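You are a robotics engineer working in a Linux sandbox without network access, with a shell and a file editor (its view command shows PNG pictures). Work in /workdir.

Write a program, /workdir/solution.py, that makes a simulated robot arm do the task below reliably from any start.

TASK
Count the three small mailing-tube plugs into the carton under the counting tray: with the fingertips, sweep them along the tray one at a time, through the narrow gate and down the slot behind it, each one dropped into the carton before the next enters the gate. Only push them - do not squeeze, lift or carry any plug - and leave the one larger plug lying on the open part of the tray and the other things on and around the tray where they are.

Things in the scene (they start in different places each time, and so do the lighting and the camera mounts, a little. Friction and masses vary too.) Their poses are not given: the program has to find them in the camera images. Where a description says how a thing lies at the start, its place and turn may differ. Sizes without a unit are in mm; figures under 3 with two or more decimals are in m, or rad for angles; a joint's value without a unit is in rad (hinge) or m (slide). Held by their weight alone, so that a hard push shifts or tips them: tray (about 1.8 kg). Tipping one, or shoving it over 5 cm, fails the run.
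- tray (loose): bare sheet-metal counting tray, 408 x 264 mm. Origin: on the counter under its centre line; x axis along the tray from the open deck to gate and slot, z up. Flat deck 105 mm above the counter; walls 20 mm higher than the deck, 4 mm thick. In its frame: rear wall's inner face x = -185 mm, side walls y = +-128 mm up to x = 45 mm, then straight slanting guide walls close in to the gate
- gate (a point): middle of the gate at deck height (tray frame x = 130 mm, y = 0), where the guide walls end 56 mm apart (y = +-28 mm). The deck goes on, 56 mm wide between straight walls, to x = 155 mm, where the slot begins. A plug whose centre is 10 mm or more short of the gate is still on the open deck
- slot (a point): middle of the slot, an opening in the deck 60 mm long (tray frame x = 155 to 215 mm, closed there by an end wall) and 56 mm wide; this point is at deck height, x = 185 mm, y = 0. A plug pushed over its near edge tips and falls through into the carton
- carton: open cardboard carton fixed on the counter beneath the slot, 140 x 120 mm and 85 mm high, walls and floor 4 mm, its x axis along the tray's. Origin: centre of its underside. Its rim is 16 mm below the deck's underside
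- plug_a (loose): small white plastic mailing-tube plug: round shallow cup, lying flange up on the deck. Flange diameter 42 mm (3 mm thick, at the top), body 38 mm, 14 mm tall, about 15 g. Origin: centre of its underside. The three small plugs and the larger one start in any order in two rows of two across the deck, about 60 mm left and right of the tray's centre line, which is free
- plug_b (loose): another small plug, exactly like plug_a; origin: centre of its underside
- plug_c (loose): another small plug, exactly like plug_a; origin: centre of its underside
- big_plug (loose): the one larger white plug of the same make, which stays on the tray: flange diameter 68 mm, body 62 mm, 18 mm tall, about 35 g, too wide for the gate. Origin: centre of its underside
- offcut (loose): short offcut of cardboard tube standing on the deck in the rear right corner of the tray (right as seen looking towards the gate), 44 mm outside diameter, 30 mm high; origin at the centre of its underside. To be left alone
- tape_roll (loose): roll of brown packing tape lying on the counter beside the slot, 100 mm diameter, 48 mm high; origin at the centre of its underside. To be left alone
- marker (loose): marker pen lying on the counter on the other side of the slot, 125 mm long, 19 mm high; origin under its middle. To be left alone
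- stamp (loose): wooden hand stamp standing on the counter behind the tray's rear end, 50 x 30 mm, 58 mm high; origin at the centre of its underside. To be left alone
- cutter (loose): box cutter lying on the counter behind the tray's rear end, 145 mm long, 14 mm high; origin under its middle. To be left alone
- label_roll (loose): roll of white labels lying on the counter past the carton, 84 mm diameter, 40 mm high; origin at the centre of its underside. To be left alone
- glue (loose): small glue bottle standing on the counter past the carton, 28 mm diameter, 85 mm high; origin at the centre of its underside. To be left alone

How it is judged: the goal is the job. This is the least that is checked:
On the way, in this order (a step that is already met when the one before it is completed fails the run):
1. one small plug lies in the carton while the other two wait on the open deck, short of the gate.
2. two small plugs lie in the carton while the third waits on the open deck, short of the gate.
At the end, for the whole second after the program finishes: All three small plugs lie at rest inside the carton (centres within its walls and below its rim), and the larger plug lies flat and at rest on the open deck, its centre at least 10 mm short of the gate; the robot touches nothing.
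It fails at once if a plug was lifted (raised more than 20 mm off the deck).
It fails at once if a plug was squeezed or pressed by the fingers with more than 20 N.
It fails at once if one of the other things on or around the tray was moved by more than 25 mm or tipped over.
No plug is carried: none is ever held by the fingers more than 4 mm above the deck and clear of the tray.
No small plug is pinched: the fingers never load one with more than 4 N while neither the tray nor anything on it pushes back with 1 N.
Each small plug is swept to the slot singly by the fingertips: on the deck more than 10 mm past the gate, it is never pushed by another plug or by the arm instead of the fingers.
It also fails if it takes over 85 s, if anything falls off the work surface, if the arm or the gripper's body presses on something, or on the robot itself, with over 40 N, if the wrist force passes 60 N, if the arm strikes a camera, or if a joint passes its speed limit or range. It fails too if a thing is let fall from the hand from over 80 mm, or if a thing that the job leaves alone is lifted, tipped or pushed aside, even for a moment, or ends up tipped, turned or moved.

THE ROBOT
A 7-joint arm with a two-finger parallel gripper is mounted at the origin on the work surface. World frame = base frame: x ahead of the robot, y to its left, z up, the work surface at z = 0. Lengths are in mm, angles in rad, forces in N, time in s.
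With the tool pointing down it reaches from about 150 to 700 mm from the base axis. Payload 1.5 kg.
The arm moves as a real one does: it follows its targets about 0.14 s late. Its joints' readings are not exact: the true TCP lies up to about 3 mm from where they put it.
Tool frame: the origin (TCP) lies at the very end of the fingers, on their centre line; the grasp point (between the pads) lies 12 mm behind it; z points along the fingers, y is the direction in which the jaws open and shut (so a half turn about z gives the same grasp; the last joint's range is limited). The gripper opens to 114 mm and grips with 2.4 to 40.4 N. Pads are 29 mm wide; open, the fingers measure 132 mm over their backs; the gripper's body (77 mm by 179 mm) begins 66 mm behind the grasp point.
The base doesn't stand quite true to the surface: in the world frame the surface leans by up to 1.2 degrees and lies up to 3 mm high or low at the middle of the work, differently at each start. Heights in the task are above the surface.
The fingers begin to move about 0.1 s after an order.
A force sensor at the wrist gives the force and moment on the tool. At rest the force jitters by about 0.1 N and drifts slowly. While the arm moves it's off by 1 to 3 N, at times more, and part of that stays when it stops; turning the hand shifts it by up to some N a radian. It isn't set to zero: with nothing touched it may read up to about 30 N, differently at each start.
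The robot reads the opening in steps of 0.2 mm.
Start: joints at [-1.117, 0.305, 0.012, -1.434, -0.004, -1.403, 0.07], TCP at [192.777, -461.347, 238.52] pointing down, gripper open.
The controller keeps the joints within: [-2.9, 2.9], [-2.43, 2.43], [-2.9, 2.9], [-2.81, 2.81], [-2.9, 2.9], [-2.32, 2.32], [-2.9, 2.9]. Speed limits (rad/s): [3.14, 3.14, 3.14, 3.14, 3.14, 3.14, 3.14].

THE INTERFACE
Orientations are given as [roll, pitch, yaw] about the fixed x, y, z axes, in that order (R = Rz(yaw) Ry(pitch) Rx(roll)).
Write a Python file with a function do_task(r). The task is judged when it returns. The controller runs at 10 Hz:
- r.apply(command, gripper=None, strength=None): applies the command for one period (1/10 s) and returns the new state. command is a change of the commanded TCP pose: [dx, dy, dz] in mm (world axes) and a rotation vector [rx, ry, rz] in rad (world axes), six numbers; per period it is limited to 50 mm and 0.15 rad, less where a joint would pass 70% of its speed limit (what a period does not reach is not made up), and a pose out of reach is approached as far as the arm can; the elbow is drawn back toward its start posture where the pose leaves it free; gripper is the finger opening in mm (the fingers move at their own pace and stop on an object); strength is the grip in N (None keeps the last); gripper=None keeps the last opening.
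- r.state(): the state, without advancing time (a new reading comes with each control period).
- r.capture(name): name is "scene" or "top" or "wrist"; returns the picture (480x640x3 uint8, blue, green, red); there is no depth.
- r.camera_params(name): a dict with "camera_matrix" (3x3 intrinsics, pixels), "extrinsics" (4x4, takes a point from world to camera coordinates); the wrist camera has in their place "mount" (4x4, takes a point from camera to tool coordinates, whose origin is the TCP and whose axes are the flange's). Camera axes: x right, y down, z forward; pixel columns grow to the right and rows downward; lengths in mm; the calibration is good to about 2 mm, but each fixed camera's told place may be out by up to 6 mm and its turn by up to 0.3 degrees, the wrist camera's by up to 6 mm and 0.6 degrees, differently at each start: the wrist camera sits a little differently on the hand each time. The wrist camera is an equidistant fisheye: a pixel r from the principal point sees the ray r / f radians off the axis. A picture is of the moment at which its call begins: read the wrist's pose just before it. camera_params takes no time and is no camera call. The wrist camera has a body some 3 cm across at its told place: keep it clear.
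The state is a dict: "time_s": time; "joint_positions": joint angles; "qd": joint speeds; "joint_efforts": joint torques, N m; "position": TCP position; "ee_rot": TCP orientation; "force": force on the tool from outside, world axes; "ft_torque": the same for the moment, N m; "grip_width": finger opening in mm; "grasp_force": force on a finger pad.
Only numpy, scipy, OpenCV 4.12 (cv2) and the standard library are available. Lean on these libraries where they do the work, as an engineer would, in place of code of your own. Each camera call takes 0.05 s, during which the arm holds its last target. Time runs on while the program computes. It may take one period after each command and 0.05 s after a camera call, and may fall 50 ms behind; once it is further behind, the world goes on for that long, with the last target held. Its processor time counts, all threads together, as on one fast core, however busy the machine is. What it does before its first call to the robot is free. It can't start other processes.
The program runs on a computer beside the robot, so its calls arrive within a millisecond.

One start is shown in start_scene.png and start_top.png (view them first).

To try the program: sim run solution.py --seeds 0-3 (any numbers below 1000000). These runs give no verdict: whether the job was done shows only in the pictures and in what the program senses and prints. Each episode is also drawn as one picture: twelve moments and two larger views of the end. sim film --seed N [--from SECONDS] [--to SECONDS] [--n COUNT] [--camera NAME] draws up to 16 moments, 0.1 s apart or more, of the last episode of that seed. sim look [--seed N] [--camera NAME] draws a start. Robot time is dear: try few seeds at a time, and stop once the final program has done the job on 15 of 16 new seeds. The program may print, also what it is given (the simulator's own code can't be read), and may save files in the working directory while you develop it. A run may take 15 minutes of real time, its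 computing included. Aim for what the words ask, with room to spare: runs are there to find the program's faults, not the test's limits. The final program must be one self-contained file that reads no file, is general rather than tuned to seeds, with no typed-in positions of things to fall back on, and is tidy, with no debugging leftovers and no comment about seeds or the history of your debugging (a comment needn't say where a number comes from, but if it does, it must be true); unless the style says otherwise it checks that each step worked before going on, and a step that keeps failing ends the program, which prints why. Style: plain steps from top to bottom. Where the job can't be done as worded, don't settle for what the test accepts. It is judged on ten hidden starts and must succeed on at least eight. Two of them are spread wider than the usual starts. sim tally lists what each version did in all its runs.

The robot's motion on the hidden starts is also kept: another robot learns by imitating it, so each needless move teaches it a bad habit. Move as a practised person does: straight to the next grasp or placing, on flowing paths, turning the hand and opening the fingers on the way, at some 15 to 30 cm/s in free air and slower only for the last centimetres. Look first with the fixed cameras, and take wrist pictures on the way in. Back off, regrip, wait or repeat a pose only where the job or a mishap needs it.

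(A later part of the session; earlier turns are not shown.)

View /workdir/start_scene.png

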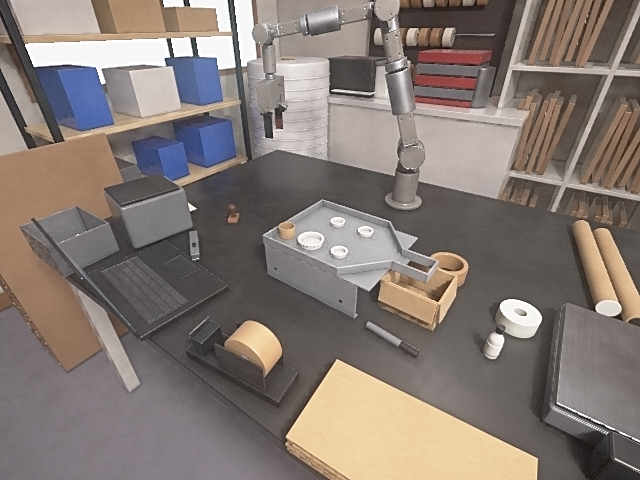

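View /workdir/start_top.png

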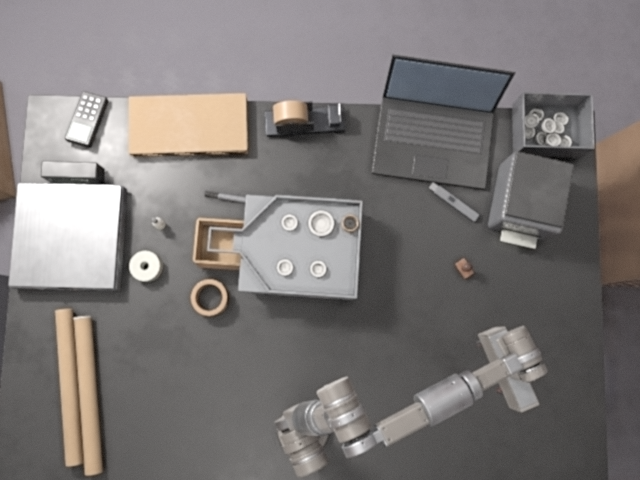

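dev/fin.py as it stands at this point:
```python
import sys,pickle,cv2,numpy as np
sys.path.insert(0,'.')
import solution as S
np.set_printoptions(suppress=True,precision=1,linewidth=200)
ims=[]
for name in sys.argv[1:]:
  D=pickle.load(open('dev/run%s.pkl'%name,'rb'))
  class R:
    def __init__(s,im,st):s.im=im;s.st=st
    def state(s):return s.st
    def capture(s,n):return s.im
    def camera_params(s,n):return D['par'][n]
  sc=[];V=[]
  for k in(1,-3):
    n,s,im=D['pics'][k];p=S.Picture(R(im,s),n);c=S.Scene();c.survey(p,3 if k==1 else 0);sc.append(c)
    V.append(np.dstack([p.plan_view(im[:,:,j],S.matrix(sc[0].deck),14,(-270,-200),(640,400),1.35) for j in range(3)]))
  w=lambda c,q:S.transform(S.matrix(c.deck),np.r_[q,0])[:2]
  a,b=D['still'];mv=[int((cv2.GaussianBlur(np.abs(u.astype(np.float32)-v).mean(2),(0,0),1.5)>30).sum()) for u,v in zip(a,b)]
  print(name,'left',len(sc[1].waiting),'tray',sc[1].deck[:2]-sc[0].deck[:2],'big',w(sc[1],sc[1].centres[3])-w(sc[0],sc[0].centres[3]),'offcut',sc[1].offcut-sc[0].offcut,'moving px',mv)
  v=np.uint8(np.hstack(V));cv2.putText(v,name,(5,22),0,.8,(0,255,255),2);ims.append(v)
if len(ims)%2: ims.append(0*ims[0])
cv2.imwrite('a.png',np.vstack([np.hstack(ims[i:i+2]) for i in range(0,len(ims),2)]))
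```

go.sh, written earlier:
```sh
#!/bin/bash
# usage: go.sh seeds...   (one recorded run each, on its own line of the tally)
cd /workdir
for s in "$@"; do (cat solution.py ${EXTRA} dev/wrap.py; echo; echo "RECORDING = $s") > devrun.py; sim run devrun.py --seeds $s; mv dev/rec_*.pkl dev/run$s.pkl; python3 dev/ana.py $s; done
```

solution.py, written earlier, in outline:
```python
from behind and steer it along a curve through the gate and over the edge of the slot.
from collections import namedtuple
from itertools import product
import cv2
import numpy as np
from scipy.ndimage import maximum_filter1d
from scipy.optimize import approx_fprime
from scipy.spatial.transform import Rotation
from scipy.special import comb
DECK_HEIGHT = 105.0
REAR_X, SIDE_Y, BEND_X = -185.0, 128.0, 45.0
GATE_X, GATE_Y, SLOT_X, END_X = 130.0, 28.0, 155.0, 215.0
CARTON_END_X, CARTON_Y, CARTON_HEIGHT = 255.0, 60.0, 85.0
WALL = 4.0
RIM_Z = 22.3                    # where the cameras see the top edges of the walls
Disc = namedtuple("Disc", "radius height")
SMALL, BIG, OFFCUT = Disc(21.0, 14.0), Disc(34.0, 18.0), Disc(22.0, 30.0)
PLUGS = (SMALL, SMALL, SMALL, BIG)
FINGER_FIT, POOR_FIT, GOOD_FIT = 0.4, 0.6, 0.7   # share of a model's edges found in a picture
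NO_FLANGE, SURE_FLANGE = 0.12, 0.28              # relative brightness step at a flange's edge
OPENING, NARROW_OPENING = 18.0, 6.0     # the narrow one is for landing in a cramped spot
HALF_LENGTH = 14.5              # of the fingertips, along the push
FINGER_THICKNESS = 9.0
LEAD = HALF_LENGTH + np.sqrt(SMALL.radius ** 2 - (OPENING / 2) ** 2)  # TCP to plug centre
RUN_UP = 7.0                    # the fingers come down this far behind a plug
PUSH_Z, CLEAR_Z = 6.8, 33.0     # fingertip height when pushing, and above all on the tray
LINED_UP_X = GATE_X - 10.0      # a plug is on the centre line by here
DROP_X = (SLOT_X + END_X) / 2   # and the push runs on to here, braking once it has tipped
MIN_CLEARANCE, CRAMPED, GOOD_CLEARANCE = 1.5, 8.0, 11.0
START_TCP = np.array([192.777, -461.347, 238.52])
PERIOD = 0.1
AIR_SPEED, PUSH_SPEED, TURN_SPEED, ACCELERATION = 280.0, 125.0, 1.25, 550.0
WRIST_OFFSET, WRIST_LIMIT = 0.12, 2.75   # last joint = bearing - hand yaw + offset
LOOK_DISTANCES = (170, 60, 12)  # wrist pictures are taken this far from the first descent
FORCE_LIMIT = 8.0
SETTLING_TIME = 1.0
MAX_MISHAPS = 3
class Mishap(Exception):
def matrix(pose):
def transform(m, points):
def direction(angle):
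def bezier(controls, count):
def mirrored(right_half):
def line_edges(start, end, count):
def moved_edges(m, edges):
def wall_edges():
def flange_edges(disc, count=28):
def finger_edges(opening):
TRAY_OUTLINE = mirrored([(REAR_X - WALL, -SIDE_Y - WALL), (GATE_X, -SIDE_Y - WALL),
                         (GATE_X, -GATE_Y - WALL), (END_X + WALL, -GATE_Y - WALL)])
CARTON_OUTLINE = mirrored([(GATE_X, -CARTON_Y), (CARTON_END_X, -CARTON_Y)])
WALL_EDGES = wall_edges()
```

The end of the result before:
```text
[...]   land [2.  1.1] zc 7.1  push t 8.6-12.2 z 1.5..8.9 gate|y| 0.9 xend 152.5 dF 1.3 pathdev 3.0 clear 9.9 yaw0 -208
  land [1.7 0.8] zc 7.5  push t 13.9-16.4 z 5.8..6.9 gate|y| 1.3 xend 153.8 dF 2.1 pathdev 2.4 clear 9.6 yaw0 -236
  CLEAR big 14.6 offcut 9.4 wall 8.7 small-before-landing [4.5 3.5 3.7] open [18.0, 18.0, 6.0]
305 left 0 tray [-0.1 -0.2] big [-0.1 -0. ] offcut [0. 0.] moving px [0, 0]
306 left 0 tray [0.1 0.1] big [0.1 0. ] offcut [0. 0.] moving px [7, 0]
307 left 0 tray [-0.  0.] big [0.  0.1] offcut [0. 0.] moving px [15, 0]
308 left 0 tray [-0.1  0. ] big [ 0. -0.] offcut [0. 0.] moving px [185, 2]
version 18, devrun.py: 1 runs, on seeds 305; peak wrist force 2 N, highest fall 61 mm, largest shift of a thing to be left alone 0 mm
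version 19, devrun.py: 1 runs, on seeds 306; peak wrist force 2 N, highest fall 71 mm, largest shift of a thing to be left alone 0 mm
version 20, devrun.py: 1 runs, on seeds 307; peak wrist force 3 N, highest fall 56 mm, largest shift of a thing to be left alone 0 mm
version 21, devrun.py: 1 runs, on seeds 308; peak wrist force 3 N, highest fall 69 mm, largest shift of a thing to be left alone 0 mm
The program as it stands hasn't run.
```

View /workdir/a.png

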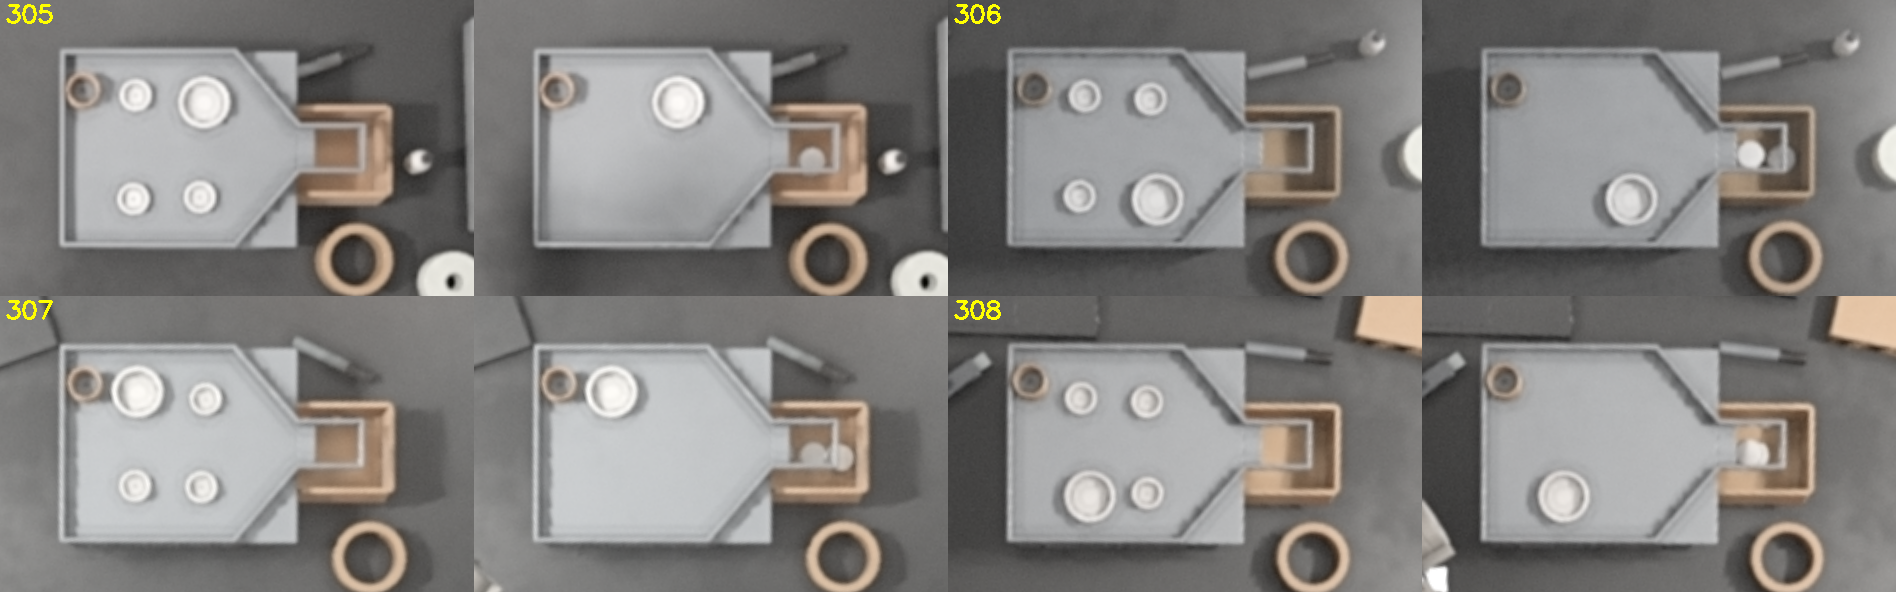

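```bash
cd /workdir && python3 - <<'E'
import pickle,cv2,numpy as np
o=[]
for n in(308,301):
    a,b=pickle.load(open('dev/run%d.pkl'%n,'rb'))['still']
    v=b[0].copy();v[cv2.GaussianBlur(np.abs(a[0].astype(np.float32)-b[0]).mean(2),(0,0),1.5)>30]=(0,0,255);o.append(v)
cv2.imwrite('b.png',np.hstack(o))
E
dev/go.sh 309 310 311 312 | grep -v -e '^1 run' -e drawn -e printed -e 'deck drift'; python3 dev/fin.py 309 310 311 312; sim tally | tail -5
```

View /workdir/b.png

View /workdir/a.png

```text
seed 309: ran (24.29 s, 1.89 s of it while the program computed)
  peaks (forces smoothed over 0.04 s; joint_speed as a share of its limit): {'wrist_N': 2.96, 'joint_speed': 0.33}
    Three small plugs swept into the carton.
  deck [ 470.6 -169.1  100.6] [ 0.2 -0.9 93.6] mount [-4.4  0.5 -3. ] first move 1.98 end 19.3 q7 0.07 1.89 max gap 0.26
  fits 0.0:0.89/66 0.1:0.90/264 0.1:0.90/264 0.1:0.93/376 3.3:0.96/215 3.8:0.98/226 4.2:0.99/194 6.0:0.96/113 11.3:0.94/126 16.6:0.95/110
  land [0.3 0.5] zc 5.8  push t 4.7-7.2 z 3.0..6.3 gate|y| 1.2 xend 151.4 dF 2.5 pathdev 1.6 clear 12.0 yaw0 -148
  land [1.4 1.7 4.4] zc 7.8  push t 9.2-12.4 z 2.1..6.3 gate|y| 0.9 xend 151.0 dF 1.8 pathdev 2.1 clear 10.8 yaw0 -200
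  land [1.7 1.5] zc 8.7  push t 14.4-17.7 z 4.1..6.9 gate|y| 1.8 xend 151.8 dF 1.9 pathdev 2.3 clear 10.7 yaw0 -224
  CLEAR big 15.4 offcut 10.6 wall 6.2 small-before-landing [4.1 1.3 2.4] open [18.0, 18.0, 18.0]
seed 310: ran (22.22 s, 1.32 s of it while the program computed)
  peaks (forces smoothed over 0.04 s; joint_speed as a share of its limit): {'wrist_N': 1.97, 'joint_speed': 0.45}
    Three small plugs swept into the carton.
  deck [479.8  -1.2 103.2] [ 0.7  0.8 95.9] mount [-2.   1.2 -2.7] first move 1.45 end 17.3 q7 0.07 2.28 max gap 0.22
  fits 0.0:1.00/66 0.1:0.95/264 0.1:0.95/264 0.1:0.96/376 2.8:0.99/89 3.2:0.97/135 3.5:1.00/191 5.4:0.95/108 10.4:0.91/126 14.4:1.00/56
  land [1.7 0.7] zc 7.9  push t 4.2-6.8 z 5.4..6.7 gate|y| 1.9 xend 153.3 dF 2.1 pathdev 2.4 clear 11.7 yaw0 -208
  land [2.  2.3] zc 6.0  push t 8.7-11.6 z 3.4..6.5 gate|y| 1.4 xend 151.9 dF 1.8 pathdev 3.1 clear 12.0 yaw0 -188
  land [3.1 2. ] zc 5.6  push t 13.2-15.8 z 3.3..8.1 gate|y| 3.1 xend 152.4 dF 1.6 pathdev 3.1 clear 9.6 yaw0 -144
  CLEAR big 12.7 offcut 89.6 wall 7.1 small-before-landing [4.4 2.7 3.9] open [18.0, 18.0, 18.0]
seed 311: ran (21.46 s, 0.56 s of it while the program computed)
  peaks (forces smoothed over 0.04 s; joint_speed as a share of its limit): {'wrist_N': 2.71, 'joint_speed': 0.44}
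    Three small plugs swept into the carton.
  deck [546.5  34.3 104.7] [ 0.1  0.7 96.7] mount [-0.  -0.8 -6.4] first move 0.76 end 16.5 q7 0.07 2.35 max gap 0.15
  fits 0.0:0.94/66 0.1:0.86/264 0.1:0.86/264 0.1:0.90/376 2.3:0.97/75 2.7:1.00/119 3.1:1.00/156 4.8:1.00/124 9.7:1.00/129 13.6:1.00/58
  land [0.8 1. ] zc 7.3  push t 3.7-6.1 z 6.7..7.6 gate|y| 1.6 xend 156.4 dF 1.9 pathdev 5.1 clear 12.0 yaw0 -220
  land [0.5 1.1] zc 7.3  push t 8.0-10.9 z 3.2..6.9 gate|y| 2.0 xend 153.8 dF 1.8 pathdev 3.5 clear 12.0 yaw0 -188
  land [3.8 1. ] zc 5.7  push t 12.5-15.0 z 2.9..8.2 gate|y| 2.9 xend 153.0 dF 1.7 pathdev 2.9 clear 8.4 yaw0 -136
  CLEAR big 9.5 offcut 81.7 wall 7.5 small-before-landing [5.9 5.1 4.7] open [18.0, 18.0, 18.0]
seed 312: ran (22.21 s, 1.01 s of it while the program computed)
  peaks (forces smoothed over 0.04 s; joint_speed as a share of its limit): {'wrist_N': 2.28, 'joint_speed': 0.31}
    Three small plugs swept into the carton.
  deck [ 507.1 -119.7  105. ] [ 0.5  0.9 74.7] mount [ 0.8 -4.2 -0.5] first move 1.21 end 17.3 q7 0.07 2.59 max gap 0.15
  fits 0.0:0.95/66 0.1:0.95/264 0.1:0.95/264 0.1:0.95/376 2.5:1.00/163 3.0:0.99/195 3.3:0.99/173 5.1:0.98/96 9.3:0.96/97 14.6:0.98/87
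  land [1.2 0.3] zc 6.3  push t 4.0-6.5 z 3.0..7.7 gate|y| 1.1 xend 153.6 dF 1.6 pathdev 3.3 clear 12.0 yaw0 -140
  land [0.5 1. ] zc 7.6  push t 8.2-10.6 z 5.5..6.8 gate|y| 1.4 xend 153.6 dF 1.9 pathdev 2.2 clear 10.6 yaw0 -236
  land [1. 1.] zc 7.6  push t 12.5-15.8 z 2.2..8.3 gate|y| 2.0 xend 153.1 dF 1.3 pathdev 3.3 clear 12.0 yaw0 -196
  CLEAR big 10.6 offcut 11.5 wall 8.3 small-before-landing [4.2 4.1 4. ] open [18.0, 18.0, 18.0]
309 left 0 tray [ 0.2 -0.2] big [-1.1 -0.3] offcut [0. 0.] moving px [289, 655]
310 left 0 tray [-0.1  0.1] big [0.  0.2] offcut [0. 0.] moving px [20, 100]
311 left 0 tray [ 0. -0.] big [0.1 0.1] offcut [0. 0.] moving px [48, 0]
312 left 0 tray [-0.1  0.3] big [-0.1  0.2] offcut [0. 0.] moving px [0, 0]
version 22, devrun.py: 1 runs, on seeds 309; peak wrist force 3 N, highest fall 69 mm, largest shift of a thing to be left alone 0 mm
version 23, devrun.py: 1 runs, on seeds 310; peak wrist force 2 N, highest fall 52 mm, largest shift of a thing to be left alone 0 mm
version 24, devrun.py: 1 runs, on seeds 311; peak wrist force 3 N, highest fall 74 mm, largest shift of a thing to be left alone 0 mm
version 25, devrun.py: 1 runs, on seeds 312; peak wrist force 2 N, highest fall 75 mm, largest shift of a thing to be left alone 0 mm
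The program as it stands hasn't run.
```

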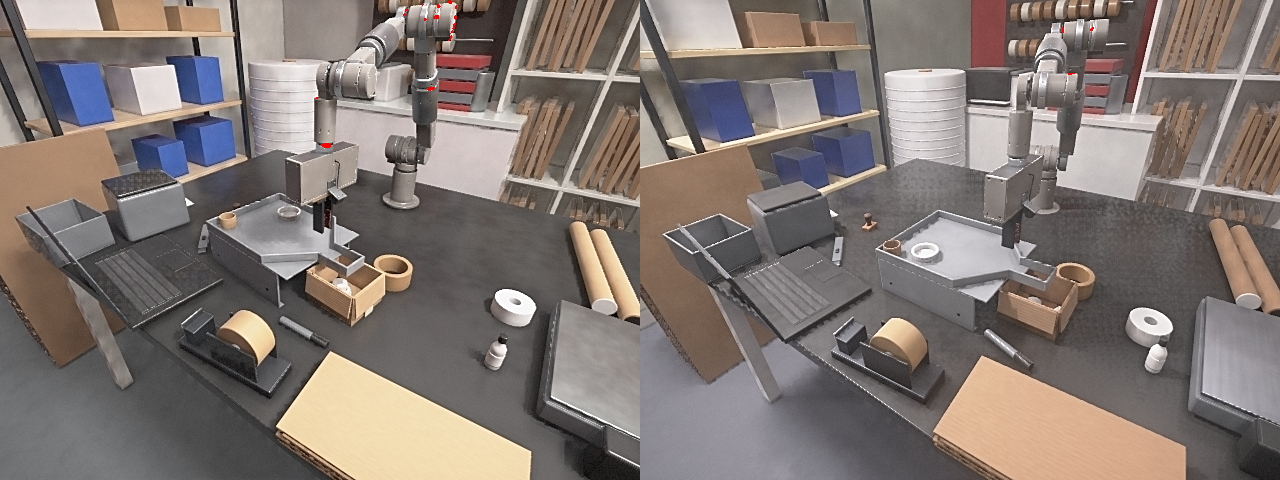

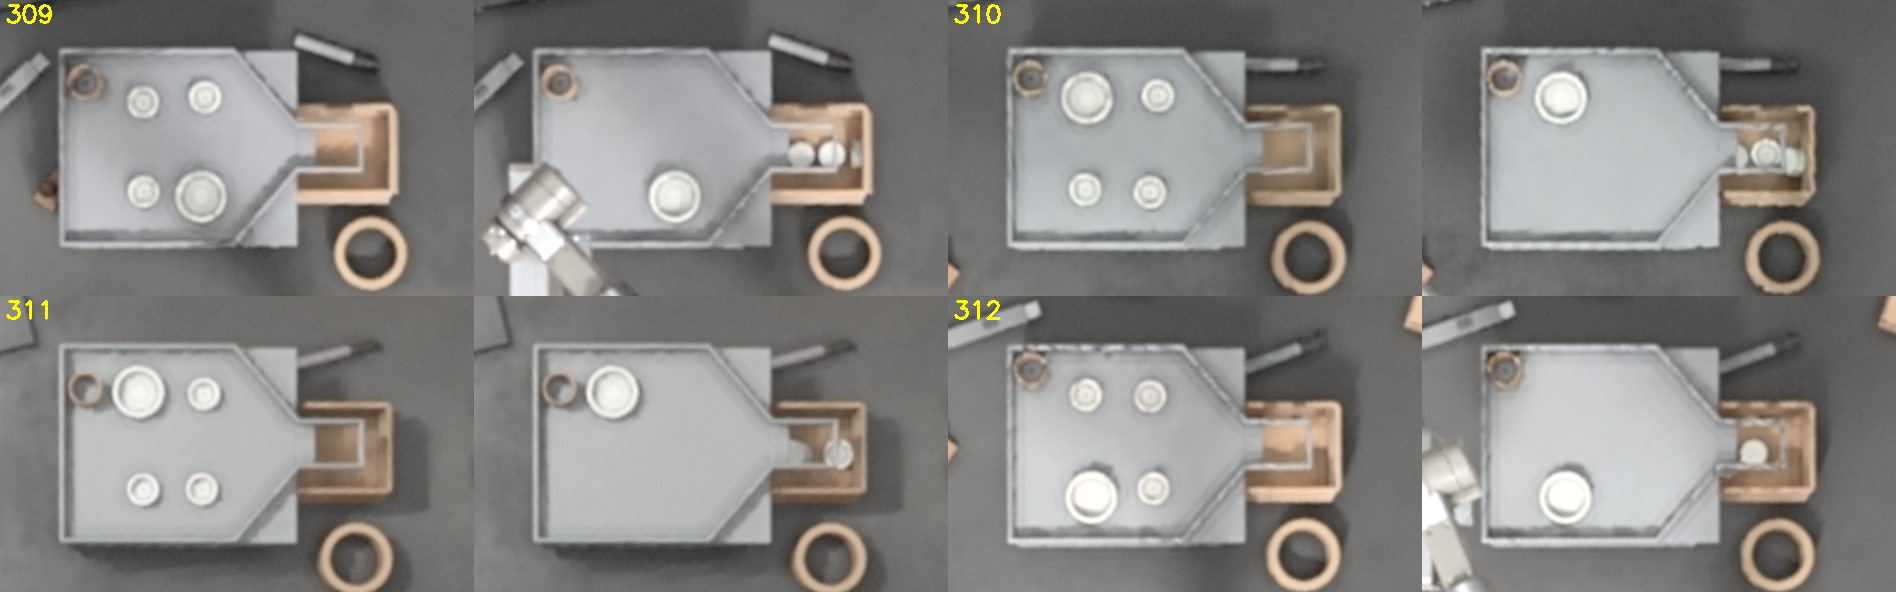

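```bash
cd /workdir && python3 - <<'E'
import pickle,cv2,numpy as np,sys
sys.path.insert(0,'.')
import solution as S
np.set_printoptions(suppress=True,precision=2)
o=[]
for n in(309,310):
    D=pickle.load(open('dev/run%d.pkl'%n,'rb'));a,b=D['still'];row=[]
    for k in(0,1):
        v=b[k].copy();v[cv2.GaussianBlur(np.abs(a[k].astype(np.float32)-b[k]).mean(2),(0,0),1.5)>30]=(0,0,255);row.append(v)
    o.append(np.hstack(row))
    if n==309:
        print('big plug estimate',[f[3][21:23] for f in D['fits'][3:]])
        t0,t1=D['pics'][1][2],D['pics'][-3][2];x=D['fits'][3][3]
        K,E=D['par']['top']['camera_matrix'],D['par']['top']['extrinsics']
        p=K@(E@S.matrix(x[:6])@np.r_[x[21:23],18,1])[:3];u,v=np.int32(p[:2]/p[2]);print('mm per px',p[2]/K[0,0])
        c=[np.float32(t[v-16:v+17,u-16:u+17,1]) for t in(t0,t1)]
        print('big plug shift px',cv2.findTransformECC(c[0],c[1],np.eye(2,3,dtype=np.float32),cv2.MOTION_TRANSLATION)[1][:,2])
cv2.imwrite('b.png',np.vstack(o))
E
```

View /workdir/b.png

```text
big plug estimate [array([ 1.05, 64.47]), array([ 1.1 , 64.75]), array([ 1.27, 64.74]), array([ 1.2 , 64.81]), array([ 0.83, 65.8 ]), array([ 1.1 , 65.91]), array([ 1.21, 65.9 ])]
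mm per px 2.6812350705780785
big plug shift px [0.23 0.47]
```

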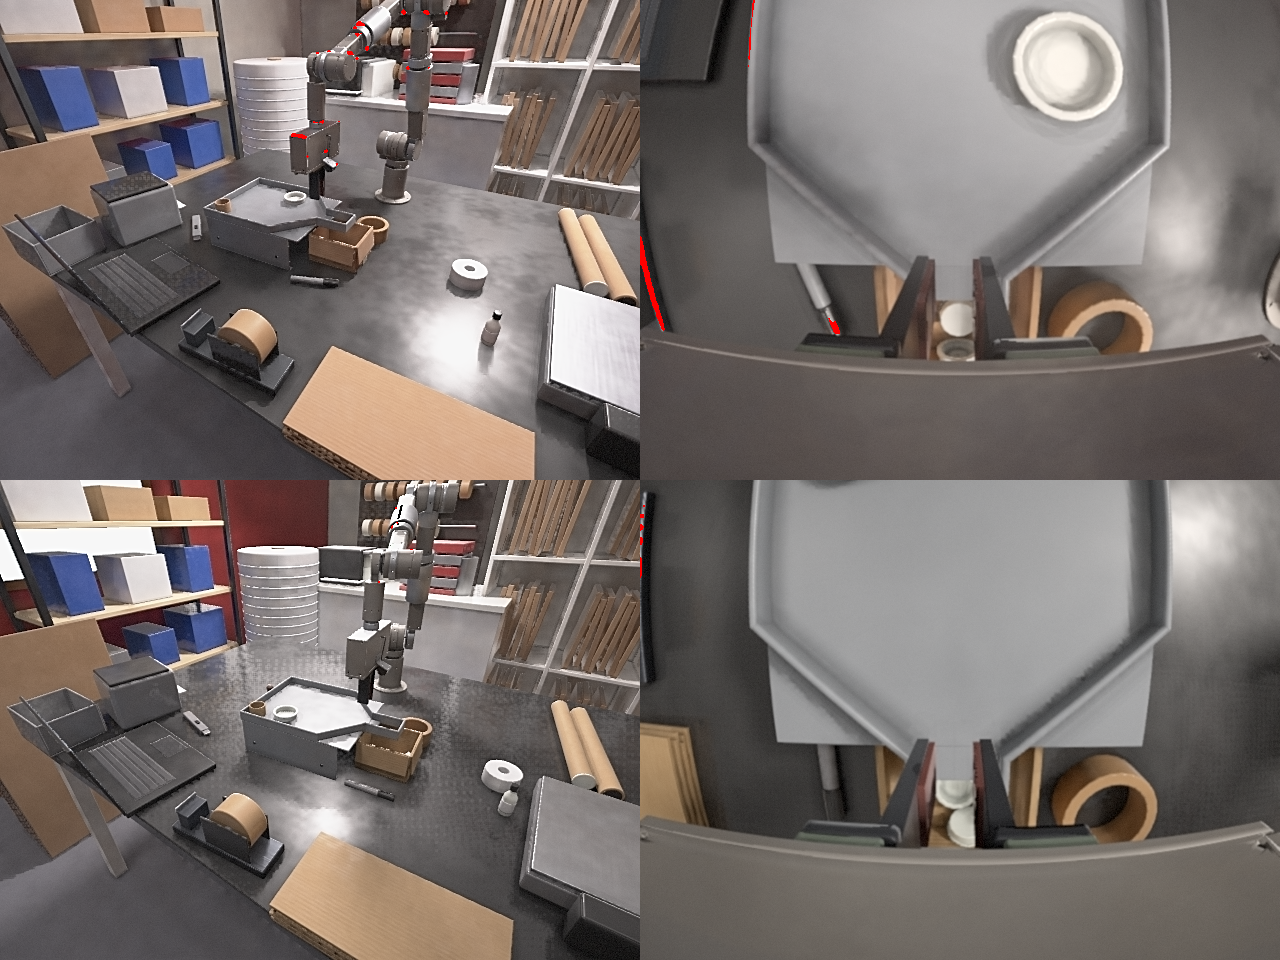

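```bash
cd /workdir && sim film --seed 309 --from 9.0 --to 11.2 --n 12 --camera wrist; python3 - <<'E'
import pickle,cv2,numpy as np,sys
sys.path.insert(0,'.')
import solution as S
np.set_printoptions(suppress=True,precision=1,linewidth=200)
D=pickle.load(open('dev/run309.pkl','rb'))
deck=D['fits'][-1][3][:6];Ti=np.linalg.inv(S.matrix(deck))
print(D['routes'][1][1],D['routes'][1][0][0])
for c,s in D['log']:
    if 8.7<s['time_s']<11.4:
        p=S.transform(Ti,s['position']);h=s['ee_rot'][2]-deck[5]+np.pi
        print('%.1f'%s['time_s'],p,'%.0f'%((np.degrees(h)+180)%360-180),'plug',p[:2]+S.LEAD*S.direction(h),s['force'],s['grip_width'])
E
```

```text
picture: /workdir/pics/part_6_309.png
[[-77.8 -62.2]
 [  6.6 -68.9]
 [-77.   58.9]
 [  0.8  65.8]] 0
8.7 [-112.1  -43.4   46. ] -20 plug [-80.7 -54.8] [-5.7  1.6 -8.1] 18.012
8.8 [-115.6  -46.2   38.2] -21 plug [-84.2 -58. ] [-5.2  3.9 -8.4] 18.012
8.9 [-117.1  -49.    30.9] -20 plug [-85.8 -60.7] [-5.2  3.1 -6.5] 18.012
9.0 [-115.7  -50.1   20.2] -20 plug [-84.3 -61.7] [-5.7  3.8 -8.4] 18.012
9.1 [-111.8  -50.3   11.6] -20 plug [-80.4 -61.8] [-4.9  4.8 -8.1] 18.012
9.2 [-111.4  -49.8    8.1] -20 plug [-79.9 -61.3] [-5.7  3.3 -7.6] 18.012
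9.3 [-109.   -51.     6.2] -19 plug [-77.2 -61.7] [-5.9  3.2 -7.7] 18.012
9.4 [-104.3  -54.2    4.7] -15 plug [-72.  -62.9] [-5.8  3.1 -7.3] 18.012
9.5 [-96.3 -59.8   3. ] -10 plug [-63.3 -65.5] [-5.2  2.9 -7.6] 18.012
9.6 [-87.1 -66.1   2.3] -4 plug [-53.7 -68.6] [-4.6  4.1 -7.9] 18.012
9.7 [-80.6 -69.1   2.2] 1 plug [-47.1 -68.3] [-6.   3.4 -7.7] 18.012
9.8 [-73.2 -71.8   2.1] 7 plug [-40.  -67.8] [-5.2  2.5 -7.2] 18.012
9.9 [-65.6 -73.7   2.1] 12 plug [-32.9 -66.5] [-5.7  3.2 -8.7] 18.012
10.0 [-58.  -74.4   2.2] 18 plug [-26.2 -64.2] [-5.6  3.8 -8.1] 18.012
10.1 [-50.  -73.8   2.2] 23 plug [-19.2 -60.9] [-4.7  3.2 -7.7] 18.012
10.2 [-40.7 -72.3   2.2] 27 plug [-11. -57.] [-4.9  3.1 -8.2] 18.012
10.3 [-30.8 -69.2   2.3] 31 plug [ -2.1 -52. ] [-5.3  2.5 -7.5] 18.012
10.4 [-20.7 -64.5   2.5] 34 plug [  7.2 -46. ] [-5.2  3.4 -8.1] 18.012
10.5 [-10.3 -58.7   2.7] 35 plug [ 17.1 -39.4] [-5.8  3.4 -8. ] 18.012
10.6 [  1.  -52.3   2.8] 35 plug [ 28.3 -33. ] [-5.4  2.8 -8.1] 18.012
10.7 [ 10.3 -44.8   3. ] 34 plug [ 38.  -26.1] [-6.1  3.1 -8. ] 18.012
10.8 [ 18.9 -37.5   3.1] 31 plug [ 47.5 -20. ] [-5.9  3.  -7.6] 18.012
10.9 [ 26.9 -30.5   3.2] 28 plug [ 56.5 -14.9] [-5.9  2.9 -7.3] 18.012
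11.0 [ 34.5 -24.1   3.3] 24 plug [ 65.2 -10.7] [-5.7  2.8 -8.2] 18.012
11.1 [ 41.9 -18.3   3.4] 19 plug [73.5 -7.4] [-5.2  3.8 -7.8] 18.012
11.2 [ 49.4 -13.2   3.4] 14 plug [81.9 -4.9] [-5.7  3.  -7.6] 18.012
11.3 [57.5 -8.7  3.5] 9 plug [90.5 -3.2] [-5.5  3.7 -7.7] 18.012
```

```bash
cd /workdir && sim film --seed 309 --from 14.3 --to 16.5 --n 12 --camera wrist; python3 - <<'E'
import pickle,cv2,numpy as np,sys
sys.path.insert(0,'.')
import solution as S
np.set_printoptions(suppress=True,precision=2,linewidth=200)
D=pickle.load(open('dev/run309.pkl','rb'))
W=[(s,im) for n,s,im in D['pics'][:-3] if n=='wrist']
class R:
    def __init__(s,im,st):s.im=im;s.st=st
    def state(s):return s.st
    def capture(s,n):return s.im
    def camera_params(s,n):return D['par'][n]
for s,im in W[4:]:
    c=S.Scene();c.x=D['fits'][-1][3].copy();c.pinned=True
    for part in(c.MOUNT,c.HAND):c.restart(part,c.x[part].copy(),[1e-4]*(part.stop-part.start))
    c.restart(c.DECK,c.deck.copy(),[2,2,1,.005,.005,.005]);c.restart(c.CENTRES,c.x[c.CENTRES].copy(),[4]*8)
    e=[q for _,q in D['log'] if q['time_s']<s['time_s']-.06][-1]
    ok=c.refine(S.Picture(R(im,s),'wrist',e));print('%.1f'%s['time_s'],ok,c.centres[3])
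E
```

```text
picture: /workdir/pics/part_7_309.png
6.0 True [ 1.89 65.92]
7.0 True [ 1.3  65.63]
11.3 True [ 2.04 65.91]
12.2 True [ 1.32 65.79]
16.6 True [ 1.46 65.98]
17.5 True [ 1.34 65.86]
```

```bash
cd /workdir && md5sum solution.py && sim run solution.py --seeds 313-316; sim tally | tail -3
```

```text
6062dca3452a1c62f63abd60570c895b  solution.py
seed 313: ran (19.88 s, 0.83 s of it while the program computed)
  peaks (forces smoothed over 0.04 s; joint_speed as a share of its limit): {'wrist_N': 2.0, 'joint_speed': 0.32}
  printed:
    Three small plugs swept into the carton.
seed 314: ran (21.37 s, 0.72 s of it while the program computed)
  peaks (forces smoothed over 0.04 s; joint_speed as a share of its limit): {'wrist_N': 2.92, 'joint_speed': 0.47}
  printed:
    Three small plugs swept into the carton.
seed 315: ran (20.84 s, 1.49 s of it while the program computed)
  peaks (forces smoothed over 0.04 s; joint_speed as a share of its limit): {'wrist_N': 3.23, 'joint_speed': 0.31}
  printed:
    Three small plugs swept into the carton.
seed 316: ran (19.98 s, 1.43 s of it while the program computed)
  peaks (forces smoothed over 0.04 s; joint_speed as a share of its limit): {'wrist_N': 2.08, 'joint_speed': 0.56}
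  printed:
    Three small plugs swept into the carton.
seed 313 drawn, picture: /workdir/pics/film_51_313.png
seed 314 drawn, picture: /workdir/pics/film_51_314.png
seed 315 drawn, picture: /workdir/pics/film_51_315.png
seed 316 drawn, picture: /workdir/pics/film_51_316.png
4 run
version 24, devrun.py: 1 runs, on seeds 311; peak wrist force 3 N, highest fall 74 mm, largest shift of a thing to be left alone 0 mm
version 25, devrun.py: 1 runs, on seeds 312; peak wrist force 2 N, highest fall 75 mm, largest shift of a thing to be left alone 0 mm
version 26, solution.py as it stands: 4 runs, on seeds 313-316; peak wrist force 3 N, highest fall 73 mm, largest shift of a thing to be left alone 0 mm
```

View /workdir/pics/film_51_313.png

View /workdir/pics/film_51_314.png

View /workdir/pics/film_51_315.png

View /workdir/pics/film_51_316.png

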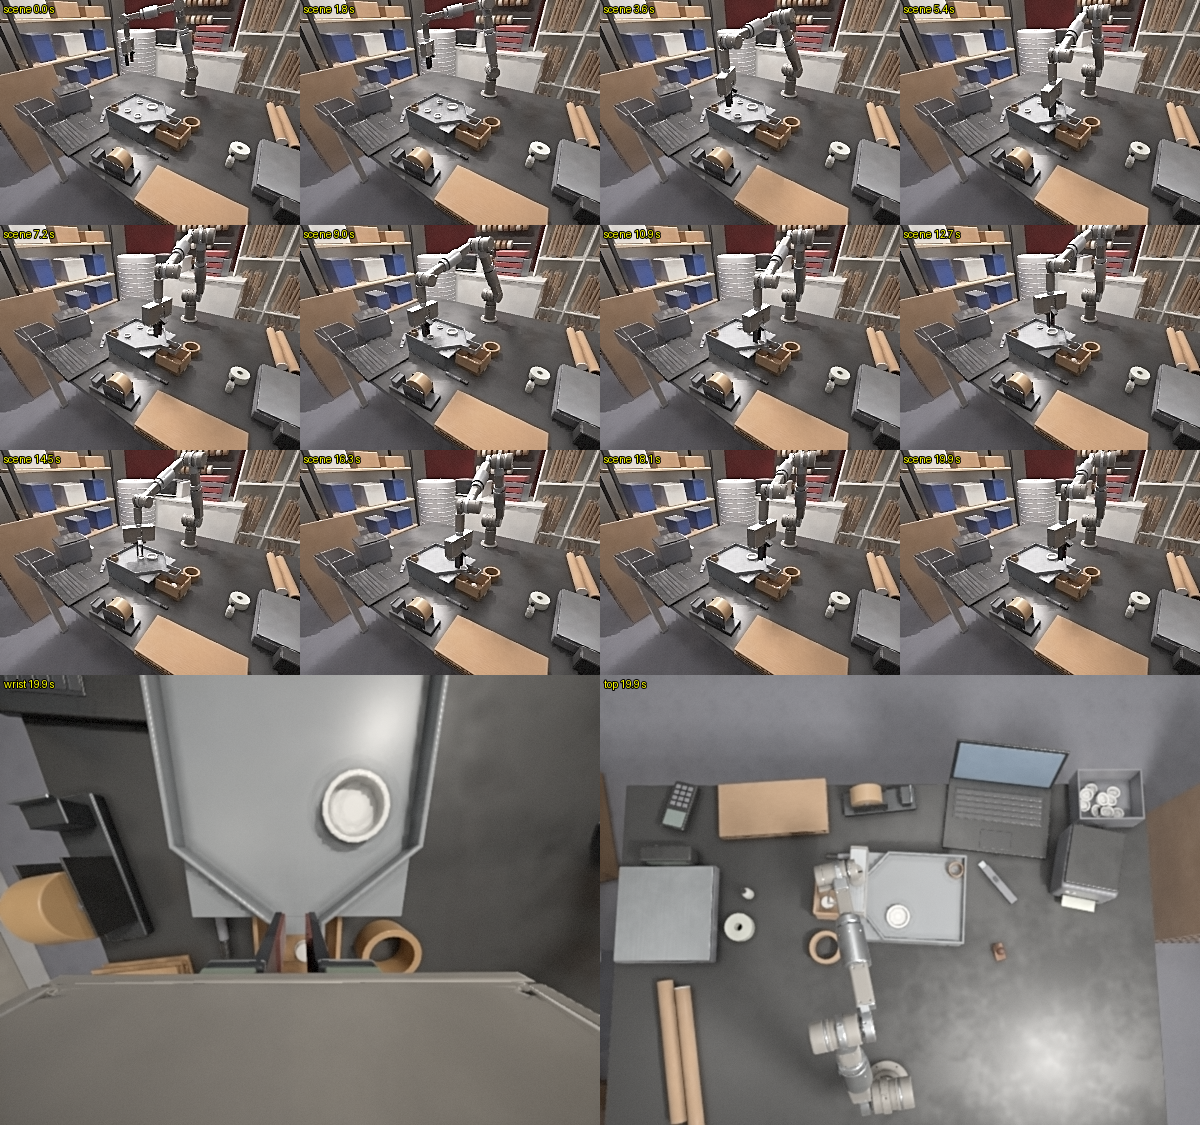

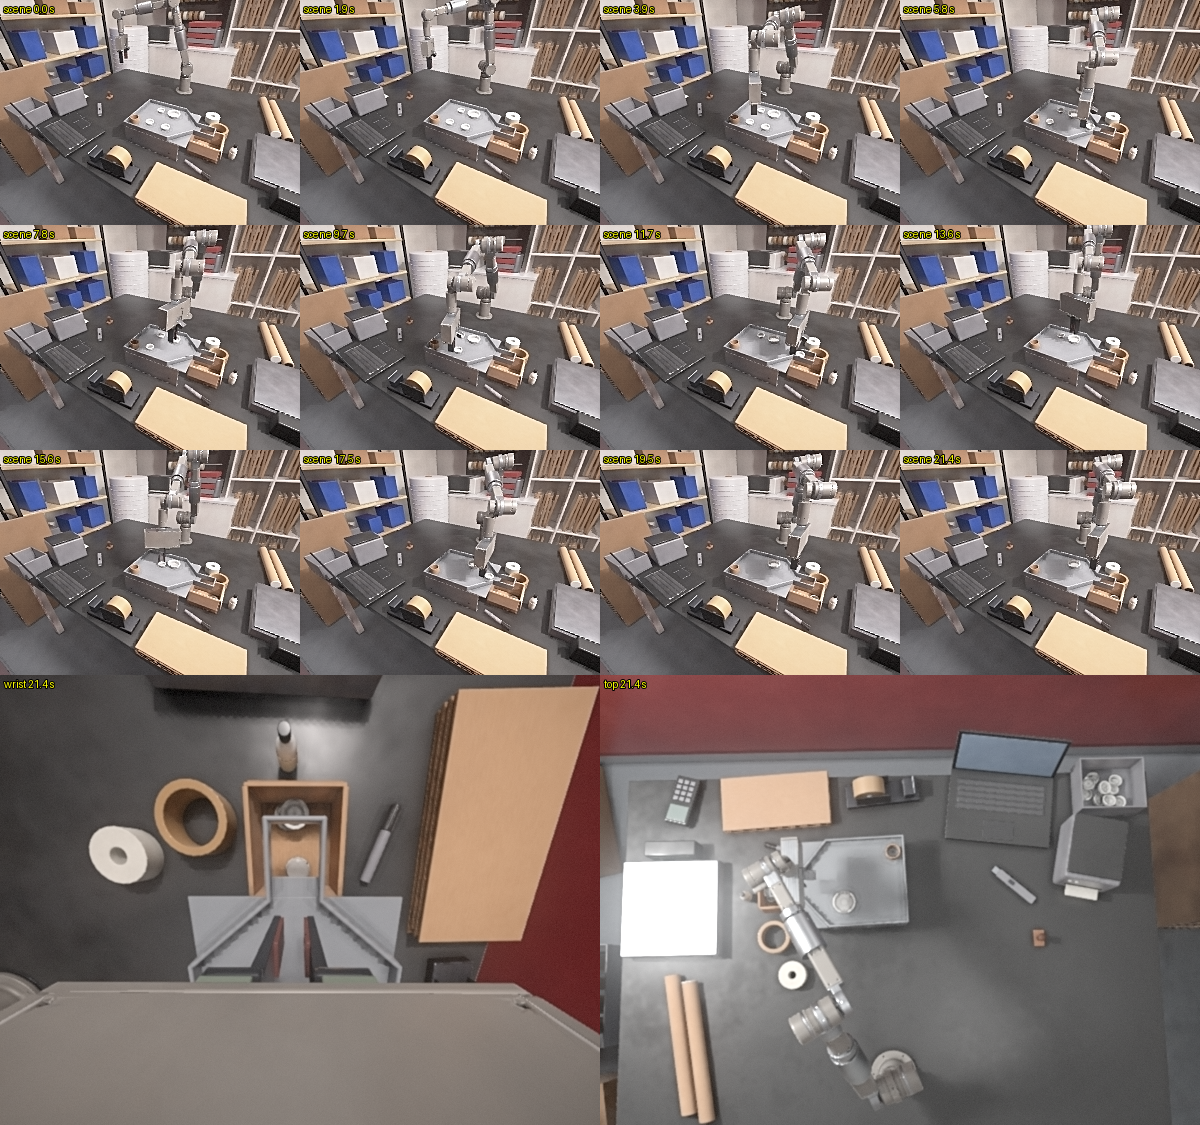

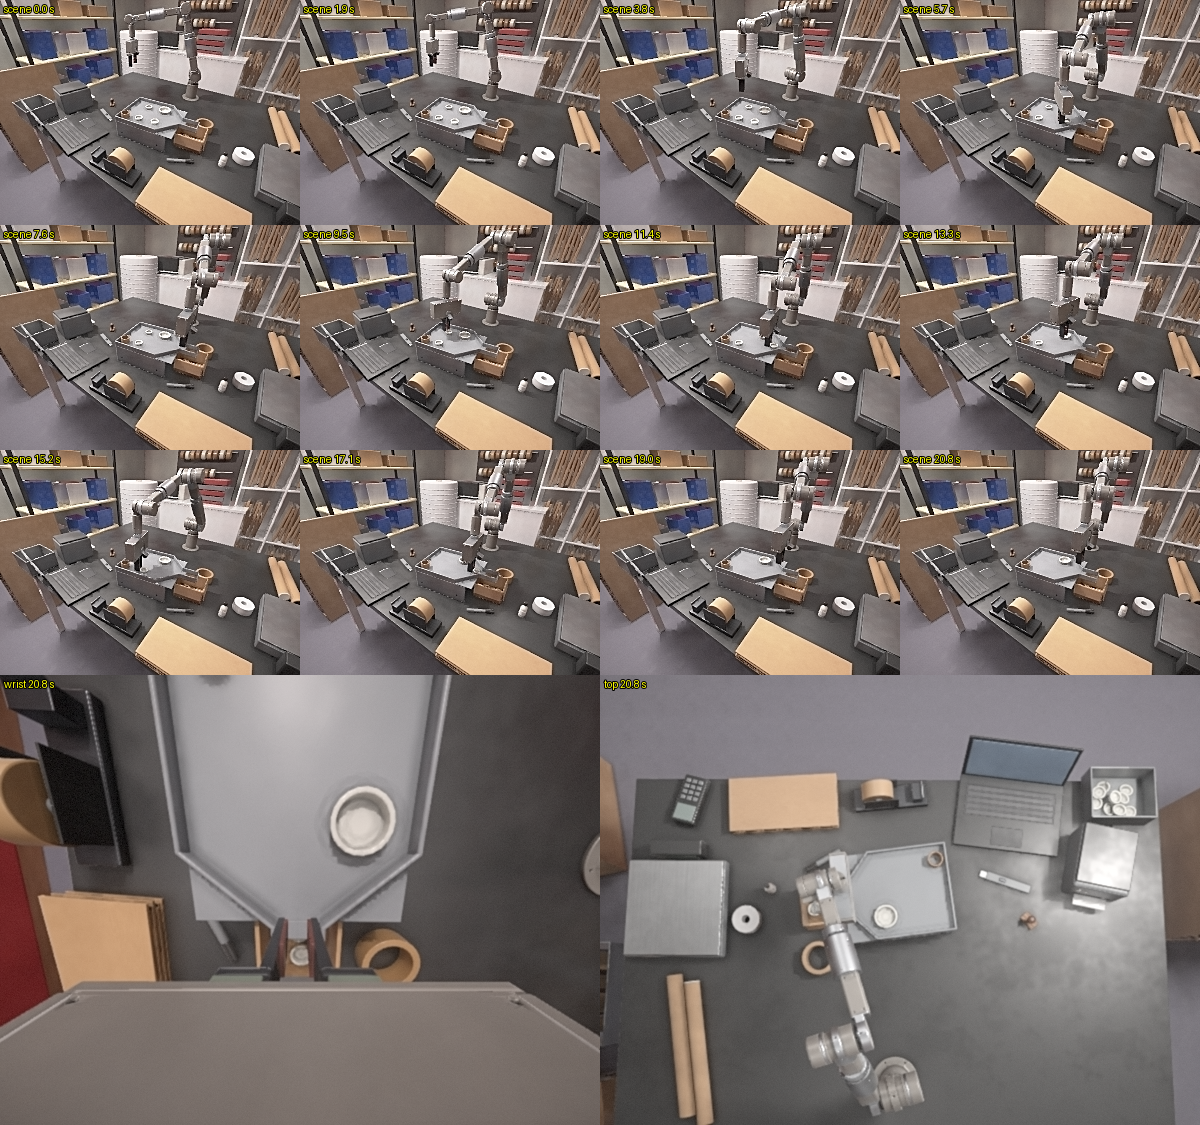

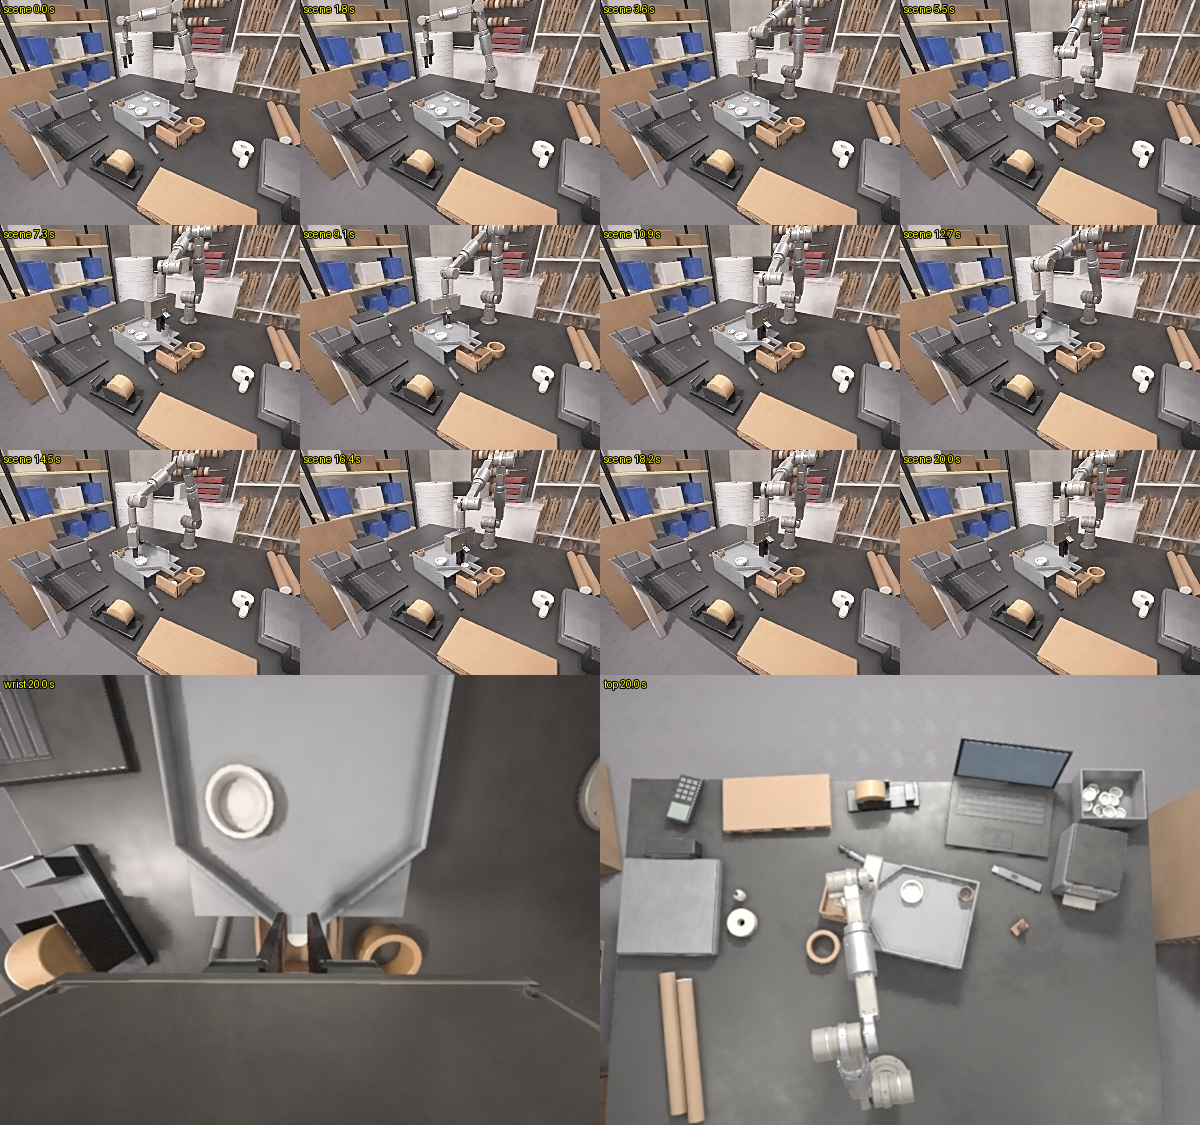

